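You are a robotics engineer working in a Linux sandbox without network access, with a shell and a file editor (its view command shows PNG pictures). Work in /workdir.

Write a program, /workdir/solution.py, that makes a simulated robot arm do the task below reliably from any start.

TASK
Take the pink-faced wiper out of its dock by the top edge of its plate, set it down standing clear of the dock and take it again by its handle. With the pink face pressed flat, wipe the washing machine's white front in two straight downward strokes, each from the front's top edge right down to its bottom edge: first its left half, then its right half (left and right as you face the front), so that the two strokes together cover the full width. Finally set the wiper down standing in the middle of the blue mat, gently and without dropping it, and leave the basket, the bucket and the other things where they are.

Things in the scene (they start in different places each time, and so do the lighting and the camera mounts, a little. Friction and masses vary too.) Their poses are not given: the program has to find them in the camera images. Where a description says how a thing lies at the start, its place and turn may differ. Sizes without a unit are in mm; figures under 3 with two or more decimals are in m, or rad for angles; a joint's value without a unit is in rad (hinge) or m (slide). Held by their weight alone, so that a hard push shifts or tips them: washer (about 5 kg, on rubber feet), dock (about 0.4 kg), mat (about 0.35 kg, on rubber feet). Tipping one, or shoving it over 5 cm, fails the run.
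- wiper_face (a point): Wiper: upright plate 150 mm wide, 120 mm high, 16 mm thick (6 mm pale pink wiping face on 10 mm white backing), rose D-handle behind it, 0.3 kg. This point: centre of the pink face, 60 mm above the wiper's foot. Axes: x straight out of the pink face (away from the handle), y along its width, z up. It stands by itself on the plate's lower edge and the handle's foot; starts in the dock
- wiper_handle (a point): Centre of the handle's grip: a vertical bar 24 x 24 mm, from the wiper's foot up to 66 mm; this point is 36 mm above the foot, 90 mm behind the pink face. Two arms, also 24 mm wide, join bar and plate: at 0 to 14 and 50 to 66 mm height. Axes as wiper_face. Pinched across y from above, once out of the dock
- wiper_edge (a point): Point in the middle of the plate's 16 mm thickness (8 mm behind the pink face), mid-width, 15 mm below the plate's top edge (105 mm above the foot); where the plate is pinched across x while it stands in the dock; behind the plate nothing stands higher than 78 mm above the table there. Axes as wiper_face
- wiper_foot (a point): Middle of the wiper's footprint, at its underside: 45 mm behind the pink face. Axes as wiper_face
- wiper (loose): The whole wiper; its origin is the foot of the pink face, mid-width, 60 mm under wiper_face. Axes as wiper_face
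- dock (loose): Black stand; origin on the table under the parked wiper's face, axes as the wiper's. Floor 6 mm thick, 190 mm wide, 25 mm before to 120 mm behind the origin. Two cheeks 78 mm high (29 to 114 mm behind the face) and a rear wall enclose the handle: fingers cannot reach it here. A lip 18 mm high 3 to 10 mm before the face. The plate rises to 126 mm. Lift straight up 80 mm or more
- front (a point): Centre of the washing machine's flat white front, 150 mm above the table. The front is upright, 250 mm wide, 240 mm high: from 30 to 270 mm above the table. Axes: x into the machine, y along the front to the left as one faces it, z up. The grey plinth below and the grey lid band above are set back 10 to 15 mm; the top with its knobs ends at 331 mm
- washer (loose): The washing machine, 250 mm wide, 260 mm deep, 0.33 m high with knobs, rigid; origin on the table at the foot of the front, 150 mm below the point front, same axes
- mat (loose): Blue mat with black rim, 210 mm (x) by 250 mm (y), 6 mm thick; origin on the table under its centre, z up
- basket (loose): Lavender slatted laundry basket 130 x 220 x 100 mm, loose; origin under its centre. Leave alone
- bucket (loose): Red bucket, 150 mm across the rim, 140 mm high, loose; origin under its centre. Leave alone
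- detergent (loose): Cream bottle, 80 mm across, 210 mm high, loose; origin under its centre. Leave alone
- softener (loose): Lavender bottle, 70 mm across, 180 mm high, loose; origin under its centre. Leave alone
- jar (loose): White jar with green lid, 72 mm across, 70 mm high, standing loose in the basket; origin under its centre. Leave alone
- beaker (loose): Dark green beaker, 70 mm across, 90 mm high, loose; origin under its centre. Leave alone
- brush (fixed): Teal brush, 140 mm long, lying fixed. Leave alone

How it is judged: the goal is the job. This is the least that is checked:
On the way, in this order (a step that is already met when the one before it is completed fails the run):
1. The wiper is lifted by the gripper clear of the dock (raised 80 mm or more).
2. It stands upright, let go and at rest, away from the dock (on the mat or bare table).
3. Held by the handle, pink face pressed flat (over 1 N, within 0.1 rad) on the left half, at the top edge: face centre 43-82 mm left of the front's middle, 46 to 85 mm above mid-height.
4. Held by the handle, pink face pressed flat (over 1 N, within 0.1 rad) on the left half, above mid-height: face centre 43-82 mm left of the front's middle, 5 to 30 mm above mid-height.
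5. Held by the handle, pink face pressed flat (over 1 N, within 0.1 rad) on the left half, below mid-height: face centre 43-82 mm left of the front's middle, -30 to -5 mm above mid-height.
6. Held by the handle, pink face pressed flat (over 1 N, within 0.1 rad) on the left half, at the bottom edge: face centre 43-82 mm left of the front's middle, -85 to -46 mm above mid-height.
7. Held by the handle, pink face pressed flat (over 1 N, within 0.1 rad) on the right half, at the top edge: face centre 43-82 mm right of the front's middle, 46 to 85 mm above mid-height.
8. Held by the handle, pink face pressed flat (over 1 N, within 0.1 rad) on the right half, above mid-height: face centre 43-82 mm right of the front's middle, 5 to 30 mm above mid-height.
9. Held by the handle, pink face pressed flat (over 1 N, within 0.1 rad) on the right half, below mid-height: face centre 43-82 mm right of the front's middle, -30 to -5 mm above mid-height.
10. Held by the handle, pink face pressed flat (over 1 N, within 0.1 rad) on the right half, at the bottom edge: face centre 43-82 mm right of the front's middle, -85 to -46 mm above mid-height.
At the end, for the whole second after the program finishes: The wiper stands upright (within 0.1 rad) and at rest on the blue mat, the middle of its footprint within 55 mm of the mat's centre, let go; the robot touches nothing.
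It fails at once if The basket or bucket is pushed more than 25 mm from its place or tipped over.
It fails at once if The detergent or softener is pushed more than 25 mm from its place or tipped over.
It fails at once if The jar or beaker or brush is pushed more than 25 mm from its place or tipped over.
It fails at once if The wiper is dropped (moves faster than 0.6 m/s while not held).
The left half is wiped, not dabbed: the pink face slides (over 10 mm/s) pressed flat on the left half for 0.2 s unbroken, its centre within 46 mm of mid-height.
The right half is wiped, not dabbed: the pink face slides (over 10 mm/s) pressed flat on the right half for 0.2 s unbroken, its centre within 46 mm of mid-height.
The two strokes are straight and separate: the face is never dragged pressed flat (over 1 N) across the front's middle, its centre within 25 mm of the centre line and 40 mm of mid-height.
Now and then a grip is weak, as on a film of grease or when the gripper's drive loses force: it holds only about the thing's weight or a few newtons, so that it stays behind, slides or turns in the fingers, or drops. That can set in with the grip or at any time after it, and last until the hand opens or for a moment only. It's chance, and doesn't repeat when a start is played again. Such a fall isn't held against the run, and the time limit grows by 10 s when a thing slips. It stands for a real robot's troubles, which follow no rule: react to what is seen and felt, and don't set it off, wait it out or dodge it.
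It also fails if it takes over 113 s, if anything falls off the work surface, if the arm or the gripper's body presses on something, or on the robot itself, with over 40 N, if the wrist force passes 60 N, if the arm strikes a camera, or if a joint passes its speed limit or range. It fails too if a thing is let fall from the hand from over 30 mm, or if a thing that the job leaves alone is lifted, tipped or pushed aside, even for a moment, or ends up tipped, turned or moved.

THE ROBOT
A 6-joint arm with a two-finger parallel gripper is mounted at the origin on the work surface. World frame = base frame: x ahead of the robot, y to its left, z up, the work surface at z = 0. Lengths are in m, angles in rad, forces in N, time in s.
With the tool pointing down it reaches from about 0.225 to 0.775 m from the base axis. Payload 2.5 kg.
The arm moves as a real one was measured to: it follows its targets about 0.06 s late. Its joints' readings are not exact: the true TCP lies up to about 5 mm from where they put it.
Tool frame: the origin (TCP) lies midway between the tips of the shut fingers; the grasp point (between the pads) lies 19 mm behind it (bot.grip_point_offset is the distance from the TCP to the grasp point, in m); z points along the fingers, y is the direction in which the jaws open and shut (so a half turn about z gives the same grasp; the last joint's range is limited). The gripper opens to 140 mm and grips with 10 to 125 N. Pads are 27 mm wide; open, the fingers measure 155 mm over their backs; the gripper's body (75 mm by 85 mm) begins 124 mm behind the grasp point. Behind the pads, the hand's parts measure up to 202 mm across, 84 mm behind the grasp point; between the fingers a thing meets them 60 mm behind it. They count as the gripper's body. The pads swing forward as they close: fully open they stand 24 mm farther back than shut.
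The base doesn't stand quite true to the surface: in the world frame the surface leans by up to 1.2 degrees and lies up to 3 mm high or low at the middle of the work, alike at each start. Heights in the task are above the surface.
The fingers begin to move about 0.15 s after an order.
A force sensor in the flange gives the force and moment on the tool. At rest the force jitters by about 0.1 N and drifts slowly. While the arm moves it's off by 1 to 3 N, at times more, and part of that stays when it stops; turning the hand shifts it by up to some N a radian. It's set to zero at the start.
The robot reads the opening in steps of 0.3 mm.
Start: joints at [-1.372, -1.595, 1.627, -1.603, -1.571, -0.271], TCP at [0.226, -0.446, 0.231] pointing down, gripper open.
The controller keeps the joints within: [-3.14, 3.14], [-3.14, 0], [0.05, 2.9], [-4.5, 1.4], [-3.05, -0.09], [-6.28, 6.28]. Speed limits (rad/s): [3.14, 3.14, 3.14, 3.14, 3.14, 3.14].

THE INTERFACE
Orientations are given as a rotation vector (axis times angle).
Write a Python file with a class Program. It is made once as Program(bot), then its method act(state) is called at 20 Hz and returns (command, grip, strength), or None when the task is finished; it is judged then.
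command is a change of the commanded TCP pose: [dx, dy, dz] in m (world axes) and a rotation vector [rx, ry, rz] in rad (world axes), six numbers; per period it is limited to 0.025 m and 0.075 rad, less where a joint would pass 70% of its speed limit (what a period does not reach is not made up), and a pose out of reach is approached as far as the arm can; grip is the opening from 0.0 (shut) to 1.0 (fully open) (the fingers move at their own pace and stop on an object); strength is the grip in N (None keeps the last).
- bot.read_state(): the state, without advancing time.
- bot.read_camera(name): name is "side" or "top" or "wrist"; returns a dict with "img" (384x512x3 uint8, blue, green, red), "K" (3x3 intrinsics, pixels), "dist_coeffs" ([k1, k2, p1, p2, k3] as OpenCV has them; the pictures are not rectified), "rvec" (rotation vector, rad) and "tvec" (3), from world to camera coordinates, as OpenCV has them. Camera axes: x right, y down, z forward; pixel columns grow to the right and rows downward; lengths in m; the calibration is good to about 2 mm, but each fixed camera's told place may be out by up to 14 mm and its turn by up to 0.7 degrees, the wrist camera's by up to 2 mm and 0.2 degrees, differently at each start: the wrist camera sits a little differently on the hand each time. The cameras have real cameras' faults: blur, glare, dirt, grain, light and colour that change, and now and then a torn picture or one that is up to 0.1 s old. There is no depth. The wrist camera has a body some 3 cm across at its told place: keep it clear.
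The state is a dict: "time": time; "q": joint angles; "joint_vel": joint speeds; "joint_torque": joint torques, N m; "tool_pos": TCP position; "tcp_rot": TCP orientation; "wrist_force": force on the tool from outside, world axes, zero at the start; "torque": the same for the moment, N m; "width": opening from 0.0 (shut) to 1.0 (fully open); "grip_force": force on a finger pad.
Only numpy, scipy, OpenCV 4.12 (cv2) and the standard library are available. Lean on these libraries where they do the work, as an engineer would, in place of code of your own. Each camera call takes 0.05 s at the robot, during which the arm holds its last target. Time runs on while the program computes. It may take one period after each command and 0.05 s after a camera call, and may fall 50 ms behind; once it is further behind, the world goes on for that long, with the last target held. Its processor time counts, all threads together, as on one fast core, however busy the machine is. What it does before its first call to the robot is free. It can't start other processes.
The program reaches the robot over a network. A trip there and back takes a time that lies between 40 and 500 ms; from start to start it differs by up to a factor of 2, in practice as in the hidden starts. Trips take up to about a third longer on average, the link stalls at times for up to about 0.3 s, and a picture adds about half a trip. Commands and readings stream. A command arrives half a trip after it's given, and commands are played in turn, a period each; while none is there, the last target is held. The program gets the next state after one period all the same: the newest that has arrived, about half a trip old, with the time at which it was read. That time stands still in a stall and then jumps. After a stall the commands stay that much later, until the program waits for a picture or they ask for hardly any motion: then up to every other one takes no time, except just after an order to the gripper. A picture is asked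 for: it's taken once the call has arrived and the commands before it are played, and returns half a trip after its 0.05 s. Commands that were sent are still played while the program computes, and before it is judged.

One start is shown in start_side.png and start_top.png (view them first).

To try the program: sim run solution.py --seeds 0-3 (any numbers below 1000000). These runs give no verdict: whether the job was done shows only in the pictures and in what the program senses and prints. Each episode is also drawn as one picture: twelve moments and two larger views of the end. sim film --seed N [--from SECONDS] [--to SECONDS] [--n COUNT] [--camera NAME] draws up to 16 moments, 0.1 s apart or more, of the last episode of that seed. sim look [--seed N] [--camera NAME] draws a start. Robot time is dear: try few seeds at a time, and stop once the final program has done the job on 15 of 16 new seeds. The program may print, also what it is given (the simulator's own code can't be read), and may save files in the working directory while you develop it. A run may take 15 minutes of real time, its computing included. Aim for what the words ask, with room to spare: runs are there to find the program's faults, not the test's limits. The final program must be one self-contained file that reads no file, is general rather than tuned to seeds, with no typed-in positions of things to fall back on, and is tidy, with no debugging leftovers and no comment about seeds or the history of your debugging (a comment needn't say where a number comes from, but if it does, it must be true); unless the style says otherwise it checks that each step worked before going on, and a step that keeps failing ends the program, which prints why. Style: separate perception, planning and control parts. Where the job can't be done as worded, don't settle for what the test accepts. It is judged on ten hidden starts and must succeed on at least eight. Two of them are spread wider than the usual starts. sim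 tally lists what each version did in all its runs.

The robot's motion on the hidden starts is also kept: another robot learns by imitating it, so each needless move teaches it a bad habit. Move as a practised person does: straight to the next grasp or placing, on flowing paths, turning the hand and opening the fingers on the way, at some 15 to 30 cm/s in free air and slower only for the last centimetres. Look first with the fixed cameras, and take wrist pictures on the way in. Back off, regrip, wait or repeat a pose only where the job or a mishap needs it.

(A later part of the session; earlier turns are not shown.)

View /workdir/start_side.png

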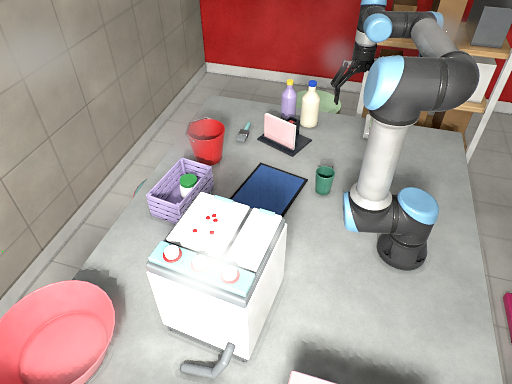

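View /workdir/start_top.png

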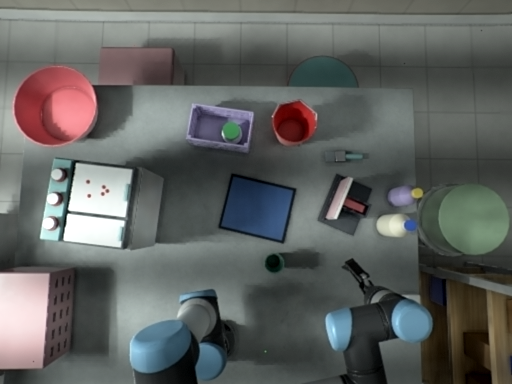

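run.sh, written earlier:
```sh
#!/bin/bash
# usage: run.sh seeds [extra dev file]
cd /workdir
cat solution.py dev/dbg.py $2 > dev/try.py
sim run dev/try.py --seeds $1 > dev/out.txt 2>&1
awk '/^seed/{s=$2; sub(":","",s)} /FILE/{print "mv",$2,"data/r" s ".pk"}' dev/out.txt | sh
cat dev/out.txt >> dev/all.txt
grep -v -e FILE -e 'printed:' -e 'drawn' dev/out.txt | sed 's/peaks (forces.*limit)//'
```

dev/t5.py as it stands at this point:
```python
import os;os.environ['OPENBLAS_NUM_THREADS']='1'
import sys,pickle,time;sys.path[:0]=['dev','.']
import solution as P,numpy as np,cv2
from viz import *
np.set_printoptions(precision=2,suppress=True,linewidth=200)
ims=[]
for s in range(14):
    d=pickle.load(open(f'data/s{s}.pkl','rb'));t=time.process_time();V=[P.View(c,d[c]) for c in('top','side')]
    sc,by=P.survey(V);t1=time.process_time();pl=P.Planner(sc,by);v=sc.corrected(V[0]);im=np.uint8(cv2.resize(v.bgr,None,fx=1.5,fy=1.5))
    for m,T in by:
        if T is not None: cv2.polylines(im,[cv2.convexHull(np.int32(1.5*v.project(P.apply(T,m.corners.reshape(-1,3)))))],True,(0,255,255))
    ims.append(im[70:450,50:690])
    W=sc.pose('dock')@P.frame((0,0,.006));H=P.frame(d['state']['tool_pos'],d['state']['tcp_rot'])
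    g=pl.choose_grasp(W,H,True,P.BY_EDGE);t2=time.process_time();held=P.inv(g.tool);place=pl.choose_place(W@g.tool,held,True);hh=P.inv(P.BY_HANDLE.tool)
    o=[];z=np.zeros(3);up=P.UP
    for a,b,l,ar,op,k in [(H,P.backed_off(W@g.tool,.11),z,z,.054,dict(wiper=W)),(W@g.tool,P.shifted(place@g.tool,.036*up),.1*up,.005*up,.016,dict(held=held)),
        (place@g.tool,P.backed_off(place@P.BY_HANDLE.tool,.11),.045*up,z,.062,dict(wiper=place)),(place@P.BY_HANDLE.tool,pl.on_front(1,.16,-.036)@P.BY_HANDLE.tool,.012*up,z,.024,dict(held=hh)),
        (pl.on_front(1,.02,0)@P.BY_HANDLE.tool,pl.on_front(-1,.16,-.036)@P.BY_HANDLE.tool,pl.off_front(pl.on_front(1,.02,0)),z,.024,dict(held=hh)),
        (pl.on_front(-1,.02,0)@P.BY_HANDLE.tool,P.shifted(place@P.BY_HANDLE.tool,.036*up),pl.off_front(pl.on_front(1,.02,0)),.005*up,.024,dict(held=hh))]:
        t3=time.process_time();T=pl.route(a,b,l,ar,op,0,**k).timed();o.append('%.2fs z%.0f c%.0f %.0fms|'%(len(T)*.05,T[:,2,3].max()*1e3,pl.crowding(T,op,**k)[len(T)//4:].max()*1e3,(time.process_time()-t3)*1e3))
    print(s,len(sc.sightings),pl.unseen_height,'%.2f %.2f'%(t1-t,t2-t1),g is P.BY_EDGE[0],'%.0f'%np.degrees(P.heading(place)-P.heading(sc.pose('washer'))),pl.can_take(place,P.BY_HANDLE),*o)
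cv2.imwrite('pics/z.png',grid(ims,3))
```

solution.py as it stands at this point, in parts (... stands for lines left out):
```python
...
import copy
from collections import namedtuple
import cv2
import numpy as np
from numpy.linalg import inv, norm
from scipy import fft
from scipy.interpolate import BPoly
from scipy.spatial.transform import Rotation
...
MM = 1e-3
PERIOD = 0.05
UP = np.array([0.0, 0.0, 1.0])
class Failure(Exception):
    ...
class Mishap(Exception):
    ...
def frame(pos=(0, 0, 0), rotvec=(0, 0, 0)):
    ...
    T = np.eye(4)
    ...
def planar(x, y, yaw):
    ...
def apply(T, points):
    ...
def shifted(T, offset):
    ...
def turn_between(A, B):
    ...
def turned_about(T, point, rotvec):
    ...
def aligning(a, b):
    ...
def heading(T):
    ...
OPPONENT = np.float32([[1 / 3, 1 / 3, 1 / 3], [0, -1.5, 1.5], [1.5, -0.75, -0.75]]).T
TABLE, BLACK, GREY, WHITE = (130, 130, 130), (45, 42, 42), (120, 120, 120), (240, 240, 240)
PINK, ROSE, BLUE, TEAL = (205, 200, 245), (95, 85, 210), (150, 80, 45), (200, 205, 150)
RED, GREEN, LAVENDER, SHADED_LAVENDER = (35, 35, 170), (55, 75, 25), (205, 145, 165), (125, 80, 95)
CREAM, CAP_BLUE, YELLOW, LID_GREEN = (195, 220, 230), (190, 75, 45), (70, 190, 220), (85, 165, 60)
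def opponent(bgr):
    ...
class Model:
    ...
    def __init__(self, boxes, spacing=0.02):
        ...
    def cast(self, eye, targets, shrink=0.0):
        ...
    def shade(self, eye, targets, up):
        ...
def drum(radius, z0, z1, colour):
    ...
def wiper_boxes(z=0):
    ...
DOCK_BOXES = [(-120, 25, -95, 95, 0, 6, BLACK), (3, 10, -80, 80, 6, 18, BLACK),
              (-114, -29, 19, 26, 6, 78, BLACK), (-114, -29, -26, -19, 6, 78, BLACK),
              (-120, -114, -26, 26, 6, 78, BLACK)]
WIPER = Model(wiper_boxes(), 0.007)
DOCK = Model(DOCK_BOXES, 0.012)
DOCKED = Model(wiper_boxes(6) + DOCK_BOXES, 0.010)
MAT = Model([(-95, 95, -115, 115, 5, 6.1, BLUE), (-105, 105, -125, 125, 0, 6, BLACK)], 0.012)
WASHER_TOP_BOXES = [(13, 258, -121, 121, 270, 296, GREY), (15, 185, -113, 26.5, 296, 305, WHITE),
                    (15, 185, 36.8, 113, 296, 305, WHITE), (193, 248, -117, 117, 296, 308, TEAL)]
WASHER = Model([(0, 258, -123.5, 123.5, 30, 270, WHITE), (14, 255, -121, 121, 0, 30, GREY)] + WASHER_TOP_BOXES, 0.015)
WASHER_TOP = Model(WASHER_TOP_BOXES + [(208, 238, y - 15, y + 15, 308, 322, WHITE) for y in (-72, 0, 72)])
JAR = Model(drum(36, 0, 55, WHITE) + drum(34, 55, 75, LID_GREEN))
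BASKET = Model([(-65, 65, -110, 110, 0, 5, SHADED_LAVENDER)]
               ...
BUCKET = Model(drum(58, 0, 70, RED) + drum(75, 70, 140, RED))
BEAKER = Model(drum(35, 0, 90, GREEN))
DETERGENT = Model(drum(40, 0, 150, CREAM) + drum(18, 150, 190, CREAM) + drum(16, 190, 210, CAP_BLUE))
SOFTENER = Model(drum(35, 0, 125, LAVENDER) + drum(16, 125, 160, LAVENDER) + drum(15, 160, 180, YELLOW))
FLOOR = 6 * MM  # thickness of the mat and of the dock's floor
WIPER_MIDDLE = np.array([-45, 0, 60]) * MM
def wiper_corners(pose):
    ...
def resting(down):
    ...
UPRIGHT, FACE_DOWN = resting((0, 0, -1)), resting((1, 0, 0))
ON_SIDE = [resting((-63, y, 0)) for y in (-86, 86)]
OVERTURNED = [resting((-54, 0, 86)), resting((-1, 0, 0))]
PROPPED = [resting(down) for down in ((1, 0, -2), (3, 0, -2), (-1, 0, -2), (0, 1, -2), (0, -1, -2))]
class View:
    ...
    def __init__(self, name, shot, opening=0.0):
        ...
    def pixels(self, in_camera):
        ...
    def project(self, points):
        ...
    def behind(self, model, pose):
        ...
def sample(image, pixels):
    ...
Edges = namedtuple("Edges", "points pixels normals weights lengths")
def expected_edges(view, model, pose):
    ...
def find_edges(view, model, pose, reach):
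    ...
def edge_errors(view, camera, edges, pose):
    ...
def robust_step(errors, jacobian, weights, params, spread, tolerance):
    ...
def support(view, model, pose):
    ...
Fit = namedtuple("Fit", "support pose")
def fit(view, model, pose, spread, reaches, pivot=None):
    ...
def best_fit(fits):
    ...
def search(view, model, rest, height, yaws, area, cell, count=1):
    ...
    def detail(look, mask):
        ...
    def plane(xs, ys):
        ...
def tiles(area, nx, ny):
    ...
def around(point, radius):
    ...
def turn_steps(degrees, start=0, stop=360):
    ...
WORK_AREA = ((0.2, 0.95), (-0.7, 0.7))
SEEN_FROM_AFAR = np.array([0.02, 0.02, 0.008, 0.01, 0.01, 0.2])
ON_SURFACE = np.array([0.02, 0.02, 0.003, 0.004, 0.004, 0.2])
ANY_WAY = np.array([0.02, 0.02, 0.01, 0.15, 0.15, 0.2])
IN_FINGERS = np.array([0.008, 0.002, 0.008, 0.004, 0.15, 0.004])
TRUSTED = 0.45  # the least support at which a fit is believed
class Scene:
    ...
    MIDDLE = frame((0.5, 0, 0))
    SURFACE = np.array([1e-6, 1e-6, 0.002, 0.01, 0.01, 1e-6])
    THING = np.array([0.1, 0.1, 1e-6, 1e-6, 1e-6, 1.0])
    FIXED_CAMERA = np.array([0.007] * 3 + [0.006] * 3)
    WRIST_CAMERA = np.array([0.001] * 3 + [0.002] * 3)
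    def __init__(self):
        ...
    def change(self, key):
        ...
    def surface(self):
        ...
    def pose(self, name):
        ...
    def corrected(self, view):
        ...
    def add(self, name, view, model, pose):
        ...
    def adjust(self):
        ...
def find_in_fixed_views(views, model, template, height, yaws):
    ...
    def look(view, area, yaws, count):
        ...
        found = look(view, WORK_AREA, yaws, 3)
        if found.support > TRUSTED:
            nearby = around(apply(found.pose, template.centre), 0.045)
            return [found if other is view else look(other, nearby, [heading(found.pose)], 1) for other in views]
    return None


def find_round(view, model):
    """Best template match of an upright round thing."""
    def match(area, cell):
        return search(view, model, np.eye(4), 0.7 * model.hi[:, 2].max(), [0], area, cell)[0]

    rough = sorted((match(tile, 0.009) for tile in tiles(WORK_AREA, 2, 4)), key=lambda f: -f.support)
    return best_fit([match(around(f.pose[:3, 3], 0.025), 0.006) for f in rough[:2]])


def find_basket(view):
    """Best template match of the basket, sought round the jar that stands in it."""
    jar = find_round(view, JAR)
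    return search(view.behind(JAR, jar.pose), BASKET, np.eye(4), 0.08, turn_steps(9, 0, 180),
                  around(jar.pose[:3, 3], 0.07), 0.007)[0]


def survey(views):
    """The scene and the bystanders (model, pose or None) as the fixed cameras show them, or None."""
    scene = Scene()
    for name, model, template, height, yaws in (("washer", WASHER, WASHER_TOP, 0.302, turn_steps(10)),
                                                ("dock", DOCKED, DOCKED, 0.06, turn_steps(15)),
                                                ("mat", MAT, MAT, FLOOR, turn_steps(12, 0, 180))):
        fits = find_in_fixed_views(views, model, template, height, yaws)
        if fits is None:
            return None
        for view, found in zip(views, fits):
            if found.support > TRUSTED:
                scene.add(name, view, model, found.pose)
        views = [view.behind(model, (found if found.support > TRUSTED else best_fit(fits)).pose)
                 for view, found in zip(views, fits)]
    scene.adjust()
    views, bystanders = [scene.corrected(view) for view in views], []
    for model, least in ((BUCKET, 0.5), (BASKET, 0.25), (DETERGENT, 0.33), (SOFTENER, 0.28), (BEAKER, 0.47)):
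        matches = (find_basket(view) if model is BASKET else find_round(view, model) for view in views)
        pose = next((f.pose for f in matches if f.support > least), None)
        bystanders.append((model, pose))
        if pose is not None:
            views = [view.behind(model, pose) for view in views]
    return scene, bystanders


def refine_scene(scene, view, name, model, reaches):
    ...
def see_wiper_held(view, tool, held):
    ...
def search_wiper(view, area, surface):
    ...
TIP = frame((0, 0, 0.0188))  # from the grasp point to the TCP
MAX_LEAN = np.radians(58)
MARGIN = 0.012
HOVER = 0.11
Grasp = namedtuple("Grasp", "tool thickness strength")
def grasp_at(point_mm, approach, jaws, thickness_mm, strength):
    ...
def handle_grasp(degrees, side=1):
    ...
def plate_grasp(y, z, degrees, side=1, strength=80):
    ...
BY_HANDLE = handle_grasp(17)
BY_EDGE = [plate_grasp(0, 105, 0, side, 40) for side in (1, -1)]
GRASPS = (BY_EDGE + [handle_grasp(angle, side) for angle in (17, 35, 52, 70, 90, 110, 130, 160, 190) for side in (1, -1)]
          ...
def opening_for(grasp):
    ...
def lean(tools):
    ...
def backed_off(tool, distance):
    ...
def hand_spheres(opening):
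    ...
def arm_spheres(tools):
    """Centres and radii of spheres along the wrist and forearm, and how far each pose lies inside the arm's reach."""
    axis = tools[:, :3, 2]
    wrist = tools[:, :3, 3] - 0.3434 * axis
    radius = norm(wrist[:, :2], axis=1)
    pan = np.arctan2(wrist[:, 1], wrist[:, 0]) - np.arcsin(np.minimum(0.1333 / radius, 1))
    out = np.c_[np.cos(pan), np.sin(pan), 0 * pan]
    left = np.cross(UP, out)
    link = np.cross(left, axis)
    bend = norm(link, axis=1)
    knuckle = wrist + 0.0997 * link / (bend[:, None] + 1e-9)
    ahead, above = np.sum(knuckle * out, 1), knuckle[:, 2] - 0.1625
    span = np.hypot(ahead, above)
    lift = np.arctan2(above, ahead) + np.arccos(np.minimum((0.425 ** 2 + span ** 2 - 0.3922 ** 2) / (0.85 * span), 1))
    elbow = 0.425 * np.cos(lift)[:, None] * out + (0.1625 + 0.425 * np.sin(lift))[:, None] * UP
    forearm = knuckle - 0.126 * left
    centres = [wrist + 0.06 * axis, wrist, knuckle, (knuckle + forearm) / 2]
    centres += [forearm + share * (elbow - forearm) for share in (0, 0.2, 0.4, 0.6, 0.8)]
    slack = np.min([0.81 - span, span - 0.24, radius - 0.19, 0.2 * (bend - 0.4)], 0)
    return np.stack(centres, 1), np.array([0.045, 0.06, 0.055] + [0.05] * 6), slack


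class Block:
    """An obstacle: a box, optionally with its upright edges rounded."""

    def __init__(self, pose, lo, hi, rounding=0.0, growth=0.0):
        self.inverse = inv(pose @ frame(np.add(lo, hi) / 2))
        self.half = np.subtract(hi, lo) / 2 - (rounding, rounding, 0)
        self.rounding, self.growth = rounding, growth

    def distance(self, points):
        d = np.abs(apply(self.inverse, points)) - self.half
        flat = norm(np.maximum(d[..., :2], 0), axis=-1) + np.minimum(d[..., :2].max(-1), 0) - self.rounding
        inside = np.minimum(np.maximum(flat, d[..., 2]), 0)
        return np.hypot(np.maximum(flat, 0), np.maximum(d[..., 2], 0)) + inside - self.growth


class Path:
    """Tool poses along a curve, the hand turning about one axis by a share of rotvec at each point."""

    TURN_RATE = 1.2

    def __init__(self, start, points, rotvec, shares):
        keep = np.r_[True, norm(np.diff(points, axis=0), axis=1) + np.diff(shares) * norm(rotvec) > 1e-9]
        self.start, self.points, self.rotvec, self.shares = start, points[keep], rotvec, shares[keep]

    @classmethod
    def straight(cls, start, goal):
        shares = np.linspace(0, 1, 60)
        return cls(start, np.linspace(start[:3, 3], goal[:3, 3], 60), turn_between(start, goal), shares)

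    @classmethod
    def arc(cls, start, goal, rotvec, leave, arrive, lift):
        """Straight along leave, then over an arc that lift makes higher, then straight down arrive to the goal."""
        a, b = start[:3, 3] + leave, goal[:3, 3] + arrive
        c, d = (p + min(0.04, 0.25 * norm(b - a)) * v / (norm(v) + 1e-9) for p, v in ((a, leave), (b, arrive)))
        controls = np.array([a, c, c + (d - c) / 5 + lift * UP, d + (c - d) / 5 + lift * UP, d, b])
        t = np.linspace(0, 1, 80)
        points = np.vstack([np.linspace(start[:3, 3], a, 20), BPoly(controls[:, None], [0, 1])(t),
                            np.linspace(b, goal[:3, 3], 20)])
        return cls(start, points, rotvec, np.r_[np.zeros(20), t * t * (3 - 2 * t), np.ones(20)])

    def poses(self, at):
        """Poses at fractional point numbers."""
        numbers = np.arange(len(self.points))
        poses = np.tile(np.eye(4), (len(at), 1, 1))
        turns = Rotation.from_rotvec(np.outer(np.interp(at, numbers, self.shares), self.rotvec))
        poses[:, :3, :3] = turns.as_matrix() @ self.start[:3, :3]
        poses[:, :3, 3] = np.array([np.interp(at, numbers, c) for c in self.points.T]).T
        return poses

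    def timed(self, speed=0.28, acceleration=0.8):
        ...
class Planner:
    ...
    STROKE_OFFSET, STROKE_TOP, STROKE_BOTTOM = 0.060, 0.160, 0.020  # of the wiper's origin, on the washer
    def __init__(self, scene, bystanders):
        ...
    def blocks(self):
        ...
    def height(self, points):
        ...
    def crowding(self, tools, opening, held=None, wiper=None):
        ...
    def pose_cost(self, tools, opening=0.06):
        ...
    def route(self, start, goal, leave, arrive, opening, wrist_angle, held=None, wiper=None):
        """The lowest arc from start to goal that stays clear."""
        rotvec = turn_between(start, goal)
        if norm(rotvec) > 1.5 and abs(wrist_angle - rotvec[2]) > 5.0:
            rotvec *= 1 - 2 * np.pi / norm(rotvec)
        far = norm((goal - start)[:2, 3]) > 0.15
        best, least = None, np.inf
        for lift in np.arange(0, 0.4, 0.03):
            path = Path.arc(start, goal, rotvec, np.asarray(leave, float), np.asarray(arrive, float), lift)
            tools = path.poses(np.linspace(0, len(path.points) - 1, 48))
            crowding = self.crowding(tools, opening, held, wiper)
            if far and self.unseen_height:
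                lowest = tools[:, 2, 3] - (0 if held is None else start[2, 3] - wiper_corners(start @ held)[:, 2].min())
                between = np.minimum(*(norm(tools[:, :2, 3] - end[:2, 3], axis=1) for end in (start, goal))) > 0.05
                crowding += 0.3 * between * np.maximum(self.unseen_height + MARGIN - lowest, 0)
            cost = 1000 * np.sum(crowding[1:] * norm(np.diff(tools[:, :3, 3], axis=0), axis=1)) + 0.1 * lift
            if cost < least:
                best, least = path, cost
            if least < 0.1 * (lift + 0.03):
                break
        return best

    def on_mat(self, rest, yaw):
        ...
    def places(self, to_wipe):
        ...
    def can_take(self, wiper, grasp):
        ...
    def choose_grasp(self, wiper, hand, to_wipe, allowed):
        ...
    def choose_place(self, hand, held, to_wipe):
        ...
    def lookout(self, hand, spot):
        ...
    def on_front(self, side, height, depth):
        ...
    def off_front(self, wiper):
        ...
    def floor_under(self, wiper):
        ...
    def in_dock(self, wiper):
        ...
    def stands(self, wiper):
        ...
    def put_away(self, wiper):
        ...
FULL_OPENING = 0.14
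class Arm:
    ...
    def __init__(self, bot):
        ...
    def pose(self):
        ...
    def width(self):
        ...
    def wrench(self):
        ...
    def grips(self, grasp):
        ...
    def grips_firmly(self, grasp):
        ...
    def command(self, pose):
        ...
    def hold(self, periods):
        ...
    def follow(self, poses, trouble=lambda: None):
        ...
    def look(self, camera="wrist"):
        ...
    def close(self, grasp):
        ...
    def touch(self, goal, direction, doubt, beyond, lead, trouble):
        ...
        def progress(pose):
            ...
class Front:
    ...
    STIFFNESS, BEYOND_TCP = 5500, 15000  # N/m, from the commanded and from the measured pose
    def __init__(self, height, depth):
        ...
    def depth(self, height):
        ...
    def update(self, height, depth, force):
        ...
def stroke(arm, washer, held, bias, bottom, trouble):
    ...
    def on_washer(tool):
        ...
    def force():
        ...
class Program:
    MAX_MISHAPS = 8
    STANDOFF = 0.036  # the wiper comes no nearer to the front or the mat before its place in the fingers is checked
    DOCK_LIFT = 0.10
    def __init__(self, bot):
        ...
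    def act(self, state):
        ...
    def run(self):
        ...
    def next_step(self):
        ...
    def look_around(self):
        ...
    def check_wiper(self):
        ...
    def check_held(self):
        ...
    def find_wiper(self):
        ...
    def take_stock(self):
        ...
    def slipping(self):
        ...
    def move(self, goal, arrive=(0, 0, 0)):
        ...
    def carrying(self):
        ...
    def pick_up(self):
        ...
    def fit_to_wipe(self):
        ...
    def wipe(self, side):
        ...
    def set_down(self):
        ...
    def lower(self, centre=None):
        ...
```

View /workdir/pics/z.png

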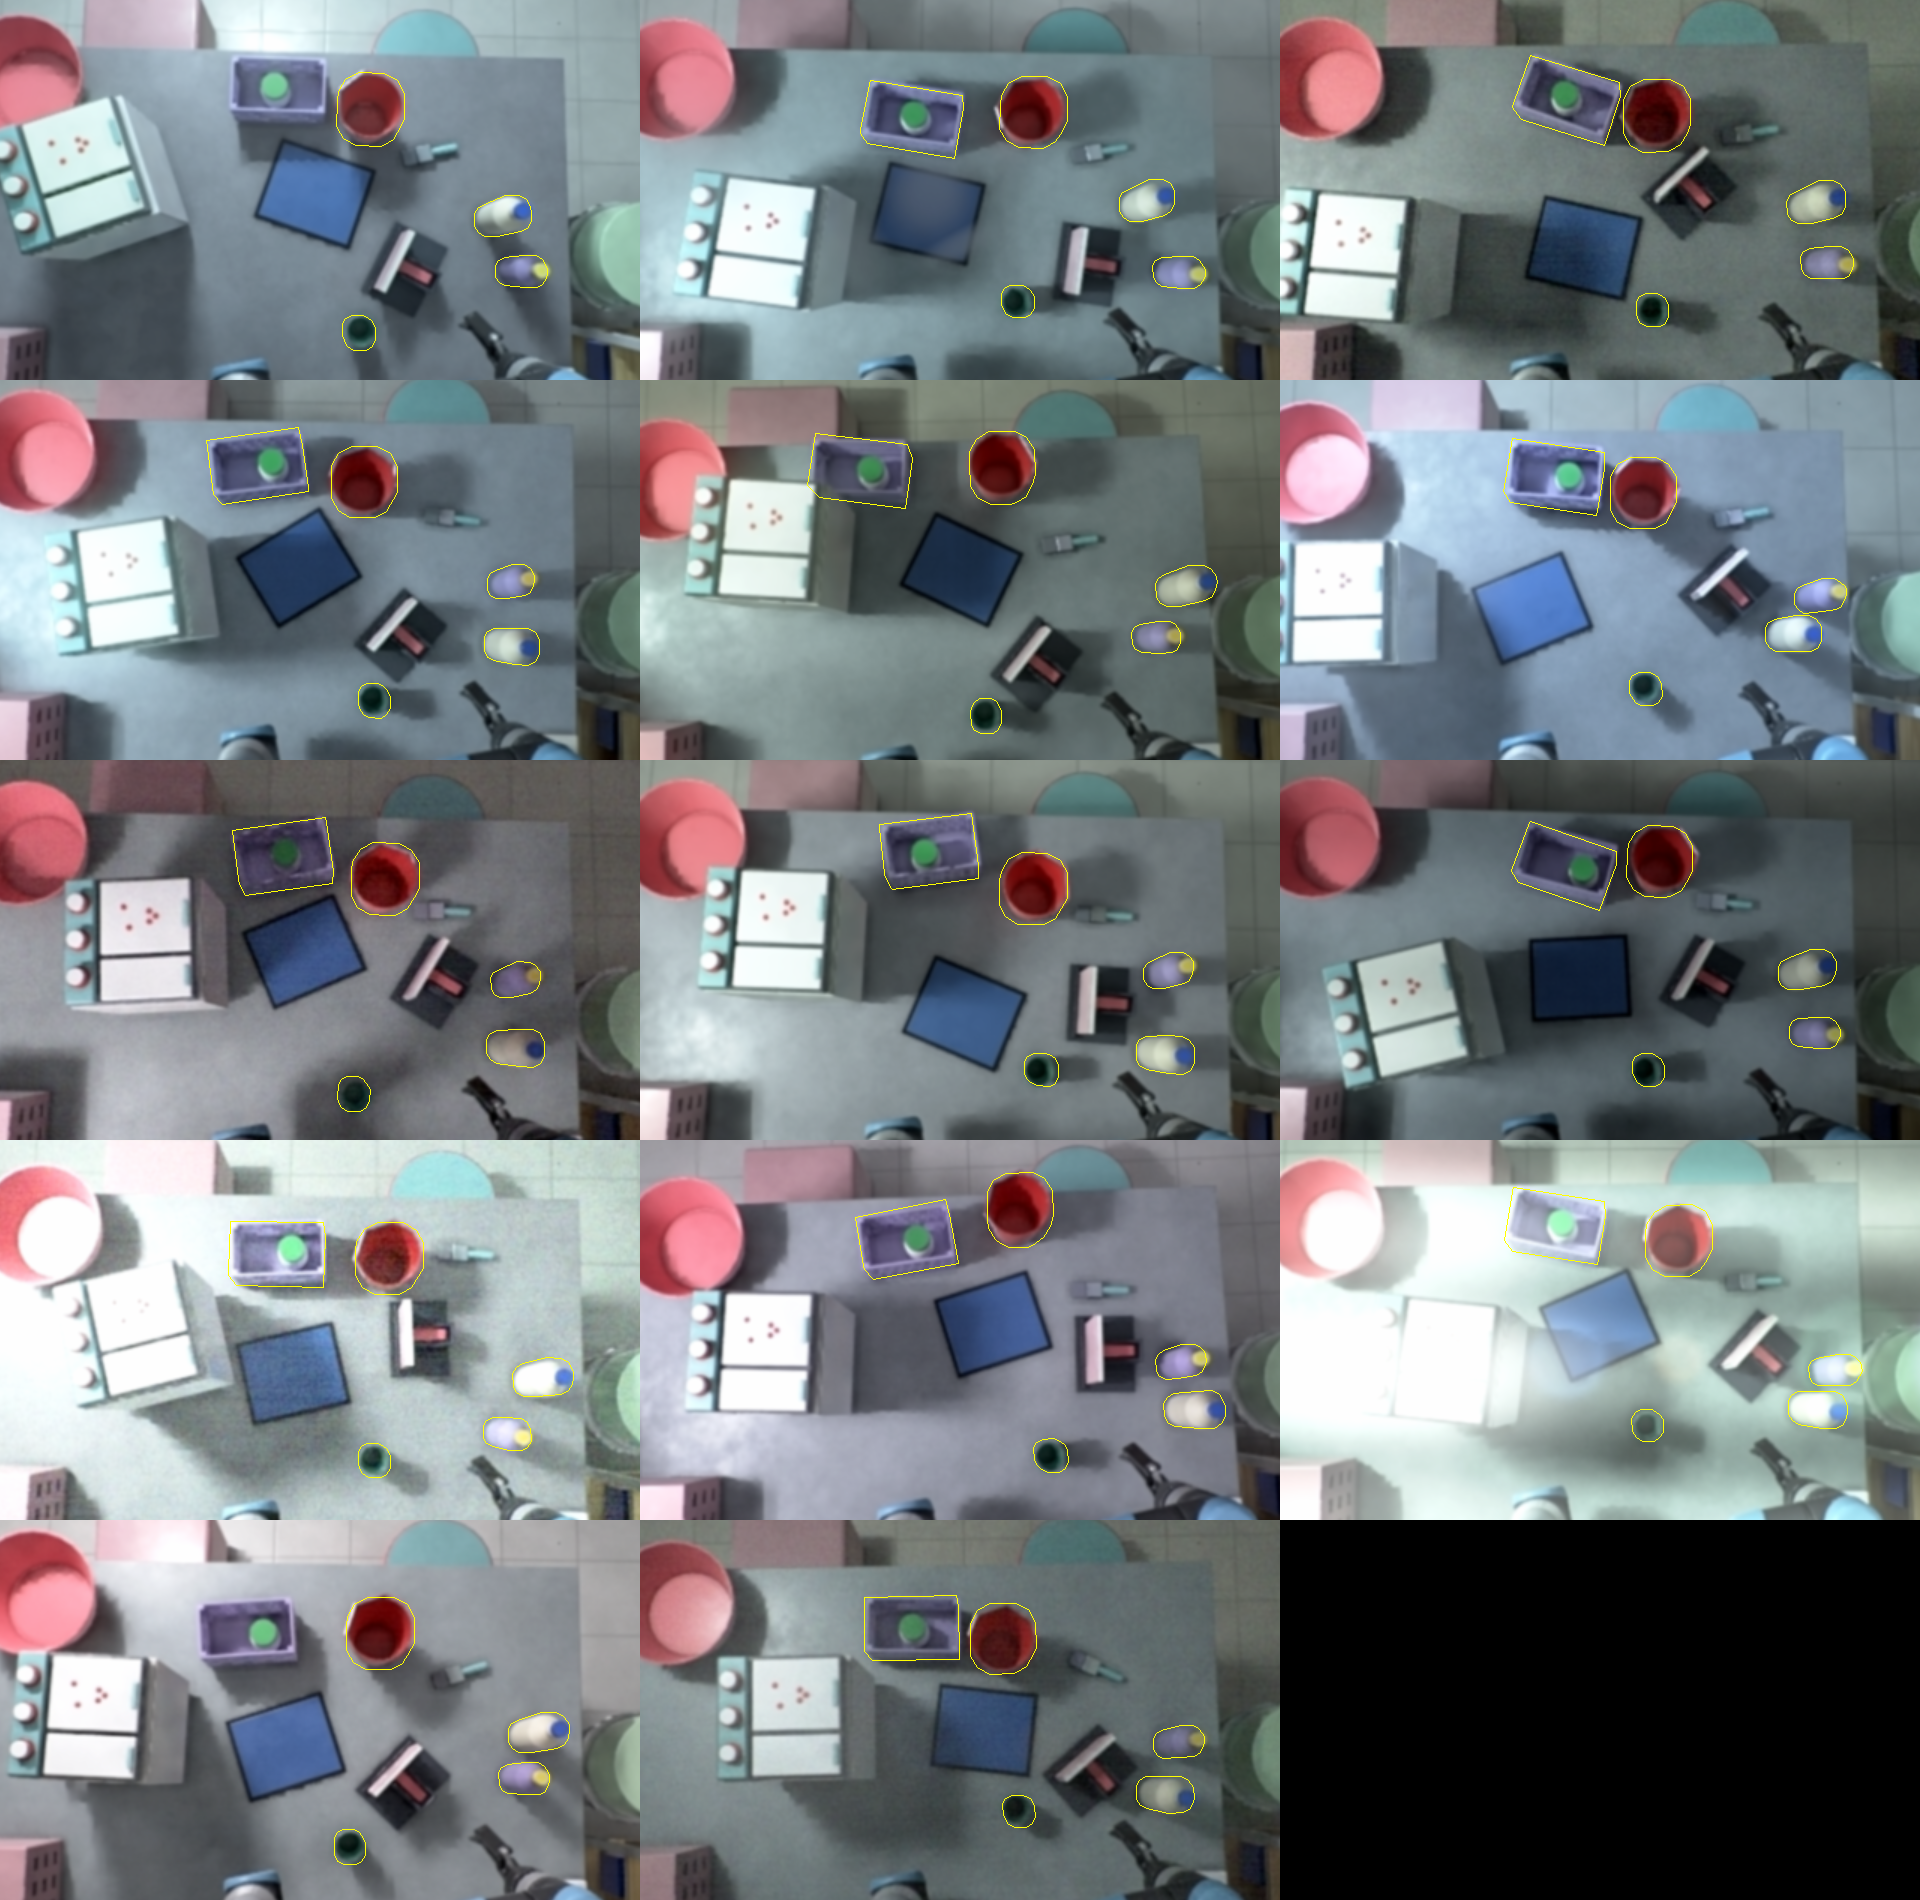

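```bash
cd /workdir; python3 - <<'E'
s=open('solution.py').read()
a=s.index("def find_round");b=s.index("def survey")
s=s[:a]+'''def match_round(view, model):
    """The two best template matches of an upright round thing."""
    def match(area, cell):
        return search(view, model, np.eye(4), 0.7 * model.hi[:, 2].max(), [0], area, cell)[0]

    rough = sorted((match(tile, 0.009) for tile in tiles(WORK_AREA, 2, 4)), key=lambda f: -f.support)
    return [match(around(f.pose[:3, 3], 0.025), 0.006) for f in rough[:2]]


def match_basket(view):
    """Template matches of the basket, sought round the jar that stands in it."""
    return [search(view.behind(JAR, jar.pose), BASKET, np.eye(4), 0.08, turn_steps(9, 0, 180),
                   around(jar.pose[:3, 3], 0.07), 0.007)[0] for jar in match_round(view, JAR)]


'''+s[b:]
s=s.replace("(find_basket(view) if model is BASKET else find_round(view, model) for","(best_fit(match_basket(view) if model is BASKET else match_round(view, model)) for")
s=s.replace("((BUCKET, 0.5), (BASKET, 0.25), (DETERGENT, 0.33), (SOFTENER, 0.28), (BEAKER, 0.47))","((BUCKET, 0.5), (DETERGENT, 0.33), (SOFTENER, 0.28), (BEAKER, 0.47), (BASKET, 0.25))")
s=s.replace("tools = path.poses(np.linspace(0, len(path.points) - 1, 48))","tools = path.poses(np.linspace(*path.turning(), 40))")
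s=s.replace('''    def poses(self, at):''','''    def turning(self):
        """Numbers of the first and last point of the part in which the hand turns."""
        return np.sum(self.shares <= 0) - 1, np.sum(self.shares < 1)

    def poses(self, at):''')
open('solution.py','w').write(s)
s=open('dev/t5.py').read()
s=s.replace("    print(s,len","    if s in(0,12): print([(f.support,xyt(f.pose)) for f in P.match_round(v,P.JAR)+P.match_basket(v)])\n    if s==9: print(pl.crowding(T,op,**k)*1e3,[(b.distance(P.wiper_corners(T[10]@hh)).min()*1e3).round() for b in pl.blocks()],xyt(sc.pose('washer')),xyt(by[-1][1]))\n    print(s,len")
open('dev/t5.py','w').write(s)
E
python3 dev/t5.py
```

```text
[(np.float32(0.57240963), array([ 253., -216.,    0.])), (np.float32(0.5063372), array([832.,  -1.,   0.])), (np.float32(0.1398238), array([ 204., -209.,   99.])), (np.float32(0.3975719), array([818., -15.,   0.]))]
0 6 0 0.52 0.04 True 0 True 1.50s z231 c0 12ms| 2.25s z217 c0 24ms| 2.20s z154 c0 8ms| 1.55s z177 c0 14ms| 1.30s z176 c0 13ms| 2.20s z185 c0 63ms|
1 6 0 0.45 0.03 True 0 True 1.55s z231 c0 8ms| 2.55s z218 c0 18ms| 2.20s z153 c0 8ms| 1.45s z178 c0 14ms| 1.30s z178 c0 17ms| 1.20s z82 c0 15ms|
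2 6 0 0.50 0.03 True -0 True 2.00s z231 c0 9ms| 2.35s z218 c0 18ms| 2.20s z154 c0 9ms| 1.60s z178 c0 16ms| 1.30s z178 c0 15ms| 1.55s z88 c0 15ms|
3 5 0 0.48 0.03 True 0 True 1.50s z231 c0 8ms| 2.35s z220 c0 18ms| 2.20s z155 c0 9ms| 1.30s z179 c0 15ms| 1.30s z179 c0 15ms| 1.30s z89 c0 15ms|
4 6 0 0.48 0.04 True 0 True 1.40s z231 c0 9ms| 2.25s z217 c0 19ms| 2.20s z153 c0 9ms| 1.40s z177 c0 16ms| 1.30s z176 c0 16ms| 1.45s z86 c0 97ms|
5 6 0 0.53 0.03 True 0 True 1.70s z231 c0 8ms| 3.00s z217 c0 20ms| 2.20s z152 c0 9ms| 1.30s z177 c0 14ms| 1.30s z177 c0 14ms| 1.35s z86 c0 14ms|
6 6 0 0.49 0.03 True -0 True 1.75s z231 c0 8ms| 2.35s z220 c0 18ms| 2.20s z155 c0 9ms| 1.20s z179 c0 14ms| 1.30s z180 c0 15ms| 1.20s z85 c0 15ms|
7 6 0 0.47 0.03 True -0 True 1.75s z231 c0 8ms| 2.25s z218 c0 18ms| 2.20s z154 c0 10ms| 1.40s z178 c0 15ms| 1.30s z179 c0 15ms| 1.65s z88 c0 17ms|
8 6 0 0.53 0.03 True 0 True 1.75s z231 c0 9ms| 2.35s z219 c0 20ms| 2.20s z154 c0 11ms| 1.30s z179 c0 16ms| 1.30s z178 c0 18ms| 1.30s z88 c0 15ms|
[30.76 29.68 27.22 23.1  21.83 21.88 19.69 24.09 22.74 13.07  2.42  0.    0.    0.    0.    0.    0.    0.    0.    0.    0.    0.    0.    0.    0.    0.    0.    0.    0.  ] [np.float64(180.0), np.float64(563.0), np.float64(540.0), np.float64(333.0), np.float64(10.0), np.float64(59.0), np.float64(259.0), np.float64(305.0), np.float64(265.0), np.float64(385.0)] [583.6 148.5 105.5] [775.  16.   0.]
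9 6 0 0.50 0.03 True -0 True 2.15s z231 c0 8ms| 2.25s z216 c0 18ms| 2.20s z153 c0 9ms| 1.15s z178 c0 14ms| 1.30s z178 c0 15ms| 1.45s z86 c24 122ms|
10 6 0 0.48 0.04 True 0 True 1.90s z231 c0 9ms| 2.10s z216 c0 18ms| 2.20s z153 c0 8ms| 1.80s z178 c0 16ms| 1.30s z177 c0 17ms| 1.65s z86 c0 19ms|
11 4 0 0.64 0.03 True 0 True 1.60s z231 c0 8ms| 2.60s z216 c0 19ms| 2.20s z154 c0 9ms| 1.45s z179 c0 16ms| 1.30s z179 c0 15ms| 1.20s z84 c0 15ms|
[(np.float32(0.5827694), array([ 247., -162.,    0.])), (np.float32(0.54140395), array([754.,  50.,   0.])), (np.float32(0.14837837), array([ 310., -218.,   45.])), (np.float32(0.37860906), array([754.,  85.,   9.]))]
12 6 0 0.51 0.04 True 0 True 1.50s z231 c0 11ms| 2.30s z217 c0 19ms| 2.20s z153 c0 9ms| 1.30s z178 c0 15ms| 1.30s z177 c0 15ms| 1.40s z87 c0 15ms|
13 6 0 0.49 0.04 True 0 True 1.35s z231 c0 8ms| 2.35s z218 c0 19ms| 2.20s z154 c0 10ms| 1.40s z179 c0 18ms| 1.30s z178 c0 16ms| 1.45s z88 c0 16ms|
```

```bash
cd /workdir; python3 - <<'E'
s=open('solution.py').read()
a=s.index("    def arc(cls");b=s.index("        t = np.linspace(0, 1, 80)")
s=s[:a]+'''    def arc(cls, start, goal, rotvec, leave, arrive, bulge):
        """Straight along leave, then a curve pulled aside by bulge, then straight back along arrive to the goal."""
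        a, b = start[:3, 3] + leave, goal[:3, 3] + arrive
        run_out = min(0.04, 0.25 * norm(b - a)) / (1 + (norm(bulge) / 0.05) ** 2)
        c, d = (p + run_out * v / (norm(v) + 1e-9) for p, v in ((a, leave), (b, arrive)))
        inward = (d - c) / 5 / (1 + (norm(bulge) / 0.15) ** 2)
        controls = np.array([a, c, c + inward + bulge, d - inward + bulge, d, b])
'''+s[b:]
s=s.replace('''        for lift in np.arange(0, 0.4, 0.03):
            path = Path.arc(start, goal, rotvec, np.asarray(leave, float), np.asarray(arrive, float), lift)
''','''        aside = np.cross(UP, (goal - start)[:3, 3])
        aside /= norm(aside) + 1e-9
        for bulge in sorted((lift * UP + side * aside for lift in (0, 0.03, 0.07, 0.12, 0.18, 0.25, 0.34)
                             for side in (0, -0.06, 0.06)), key=norm):
            if least < 0.1 * norm(bulge):
                break
            path = Path.arc(start, goal, rotvec, np.asarray(leave, float), np.asarray(arrive, float), bulge)
''').replace("+ 0.1 * lift\n","+ 0.1 * norm(bulge)\n").replace('''            if least < 0.1 * (lift + 0.03):
                break
''','').replace("The lowest arc from","The most direct arc from")
open('solution.py','w').write(s)
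s=open('dev/t5.py').read()
s=s.replace("    if s in(0,12)","    if 0").replace("    if 0: print","    o.append(min(b.distance(P.apply(pl.on_front(k,.02,0),P.WIPER.points)).min()*1e3+12 for b in pl.bystanders for k in(1,-1)).round())\n    if 0: print")
open('dev/t5.py','w').write(s)
E
python3 dev/t5.py; time dev/run.sh 0-3
```

```text
0 6 0 0.70 0.05 True 0 True 1.50s z231 c0 13ms| 2.25s z217 c0 27ms| 2.20s z154 c0 15ms| 1.55s z177 c0 28ms| 1.30s z176 c0 27ms| 1.90s z73 c0 72ms| 74.0
1 6 0 0.72 0.05 True 0 True 1.55s z231 c0 12ms| 2.55s z218 c0 27ms| 2.20s z153 c0 13ms| 1.45s z178 c0 22ms| 1.30s z178 c0 22ms| 1.20s z82 c0 22ms| 141.0
2 6 0 0.79 0.06 True -0 True 2.00s z231 c0 16ms| 2.35s z218 c0 33ms| 2.20s z154 c0 17ms| 1.60s z178 c0 29ms| 1.30s z178 c0 27ms| 1.55s z88 c0 29ms| 254.0
3 5 0 0.83 0.06 True 0 True 1.50s z231 c0 16ms| 2.35s z220 c0 35ms| 2.20s z155 c0 17ms| 1.30s z179 c0 28ms| 1.30s z179 c0 29ms| 1.30s z89 c0 29ms| 74.0
4 6 0 0.90 0.06 True 0 True 1.40s z231 c0 16ms| 2.25s z217 c0 35ms| 2.20s z153 c0 18ms| 1.40s z177 c0 30ms| 1.30s z176 c0 30ms| 1.50s z73 c0 131ms| 24.0
5 6 0 1.01 0.06 True 0 True 1.70s z231 c0 18ms| 3.00s z217 c0 40ms| 2.20s z152 c0 19ms| 1.30s z177 c0 30ms| 1.30s z177 c0 28ms| 1.35s z86 c0 29ms| 210.0
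6 6 0 0.92 0.06 True -0 True 1.75s z231 c0 16ms| 2.35s z220 c0 36ms| 2.20s z155 c0 22ms| 1.20s z179 c0 34ms| 1.30s z180 c0 33ms| 1.20s z85 c0 34ms| 38.0
7 6 0 0.98 0.07 True -0 True 1.75s z231 c0 18ms| 2.25s z218 c0 36ms| 2.20s z154 c0 18ms| 1.40s z178 c0 31ms| 1.30s z179 c0 30ms| 1.65s z88 c0 31ms| 51.0
8 6 0 0.92 0.06 True 0 True 1.75s z231 c0 17ms| 2.35s z219 c0 36ms| 2.20s z154 c0 18ms| 1.30s z179 c0 30ms| 1.30s z178 c0 29ms| 1.30s z88 c0 29ms| 185.0
[30.76 29.68 27.26 24.   21.21 20.69 17.21 12.    4.82  0.    0.21  0.59  0.24  0.    0.    0.    0.    0.    0.    0.    0.    0.    0.    0.    0.    0.    0.    0.    0.    0.    0.    0.    0.  ] [np.float64(226.0), np.float64(614.0), np.float64(587.0), np.float64(376.0), np.float64(17.0), np.float64(12.0), np.float64(212.0), np.float64(356.0), np.float64(316.0), np.float64(400.0)] [583.6 148.5 105.5] [775.  16.   0.]
9 6 0 0.93 0.06 True -0 True 2.15s z231 c0 17ms| 2.25s z216 c0 35ms| 2.20s z153 c0 18ms| 1.15s z178 c0 28ms| 1.30s z178 c0 29ms| 1.65s z102 c5 379ms| 30.0
10 6 0 0.97 0.07 True 0 True 1.90s z231 c0 17ms| 2.10s z216 c0 33ms| 2.20s z153 c0 18ms| 1.80s z178 c0 31ms| 1.30s z177 c0 28ms| 1.65s z86 c0 31ms| 87.0
11 4 0 1.17 0.08 True 0 True 1.60s z231 c0 20ms| 2.60s z216 c0 42ms| 2.20s z154 c0 21ms| 1.45s z179 c0 35ms| 1.30s z179 c0 34ms| 1.20s z84 c0 33ms| 162.0
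12 6 0 0.96 0.05 True 0 True 1.50s z231 c0 14ms| 2.30s z217 c0 30ms| 2.20s z153 c0 15ms| 1.30s z178 c0 30ms| 1.30s z177 c0 33ms| 1.40s z87 c0 34ms| 39.0
13 6 0 0.91 0.07 True 0 True 1.35s z231 c0 17ms| 2.35s z218 c0 37ms| 2.20s z154 c0 19ms| 1.40s z179 c0 31ms| 1.30s z178 c0 29ms| 1.45s z88 c0 32ms| 37.0
seed 0: stopped at 11.29 s: the force at the wrist passed 60 N (11.29 s, 0.68 s of it while the program computed)
  : {'wrist_N': 60.3, 'joint_speed': 0.39}
    survey [('washer', '(426.0 158.7 -1.4 | h83.3 tilt0.6)'), ('dock', '(413.2 -373.9 3.6 | h81.9 tilt0.6)'), ('mat', '(527.9 -27.9 -0.2 | h167.3 tilt0.6)')] unseen 0 0.65 0.83 0.84 0.81 0.88 0.81
    At 3.4 s: the wiper is not where it was expected.
      4.5 FOUND (600.7 -475.6 116.8 | h167.6 tilt96.8) 29.00 0.64 0.60 0.59 0.59 0.43 0.43
    At 4.5 s: the wiper lies where no grasp fits.
      6.3 FOUND (400.2 -367.5 44.7 | h76.4 tilt26.0) 0.44 0.69 0.25 0.41 0.09
seed 1: ran (32.39 s, 0.23 s of it while the program computed)
  : {'wrist_N': 20.97, 'joint_speed': 0.45}
    survey [('washer', '(612.5 234.7 -2.4 | h110.2 tilt0.6)'), ('dock', '(416.4 -279.7 2.7 | h63.6 tilt0.6)'), ('mat', '(576.4 -102.3 0.9 | h161.8 tilt0.6)')] unseen 0 0.80 0.77 0.85 0.62 0.88 0.97
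      2.6 wiper (418.5 -295.5 8.6 | h63.4 tilt0.8) 0.79 0.70
      6.7 held (0.9 2.0 -3.2 | h0.2 tilt0.8) 0.68
      8.4 touch True at 1.0 mm 0.90
     11.2 wiper (586.9 -75.9 7.2 | h80.4 tilt0.7) 0.87 0.89
     14.8 held (2.2 0.3 -3.5 | h-0.5 tilt0.3) 0.92
     17.1 touch True at 2.6 mm 
     19.4 stroke depth 2.3 F min 4.3 mean 6.6 max 10.7
     21.2 held (2.1 0.3 -3.8 | h-0.6 tilt0.4) 0.92
     22.7 touch True at 0.5 mm 
     24.9 stroke depth 2.4 F min 4.2 mean 5.8 max 9.4
     27.8 held (2.1 0.2 -3.5 | h-0.6 tilt0.4) 0.87
     29.5 touch True at 1.2 mm 0.85
     31.0 wiper (586.9 -76.3 6.3 | h79.9 tilt0.8) 0.88
    Done: both halves wiped, the wiper stands on the mat.
seed 2: stopped at 10.66 s: the force at the wrist passed 60 N (10.66 s, 0.75 s of it while the program computed)
  : {'wrist_N': 60.2, 'joint_speed': 0.61}
    survey [('washer', '(407.8 271.5 -1.5 | h85.6 tilt0.5)'), ('dock', '(615.3 -256.3 3.4 | h43.2 tilt0.5)'), ('mat', '(444.7 -33.8 1.3 | h167.1 tilt0.5)')] unseen 0 0.72 0.84 0.77 0.94 0.88 0.99
    At 4.0 s: the wiper is not where it was expected.
      5.3 FOUND (596.9 -254.8 40.7 | h43.2 tilt19.6) 29.00 0.63 0.62 0.55 0.51 0.50 0.47
seed 3: ran (32.3 s, 0.21 s of it while the program computed)
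  : {'wrist_N': 15.5, 'joint_speed': 0.45}
    survey [('washer', '(520.3 156.2 -1.2 | h99.7 tilt1.1)'), ('dock', '(435.0 -269.9 5.9 | h49.2 tilt1.1)'), ('mat', '(569.8 -51.2 2.7 | h31.9 tilt1.1)')] unseen 0 0.61 0.82 0.81 0.88 0.81 0.29
      2.8 wiper (433.1 -279.9 12.2 | h49.0 tilt1.0) 0.67 0.57 0.63
      7.3 held (-0.3 3.7 -5.0 | h0.2 tilt2.3) 0.83
      8.7 touch True at -1.4 mm 0.91
     11.7 wiper (563.9 -16.6 4.6 | h99.8 tilt1.1) 0.91 0.90
     14.9 held (0.9 -0.4 -0.3 | h-0.1 tilt0.3) 0.92
     17.3 touch True at 0.5 mm 
     19.7 stroke depth 0.2 F min 3.9 mean 7.2 max 13.2
     21.6 held (0.8 -0.3 -0.3 | h-0.1 tilt0.3) 0.90
     23.2 touch True at 0.2 mm 
     25.6 stroke depth 0.1 F min 3.4 mean 6.1 max 11.6
     27.4 held (1.3 -0.2 -0.2 | h-0.1 tilt0.0) 0.89
     29.3 touch True at 1.1 mm 0.87
     30.9 wiper (562.1 -18.9 4.5 | h99.6 tilt1.2) 0.88
    Done: both halves wiped, the wiper stands on the mat.
4 run

real	1m52.038s
user	0m0.120s
sys	0m0.072s
```

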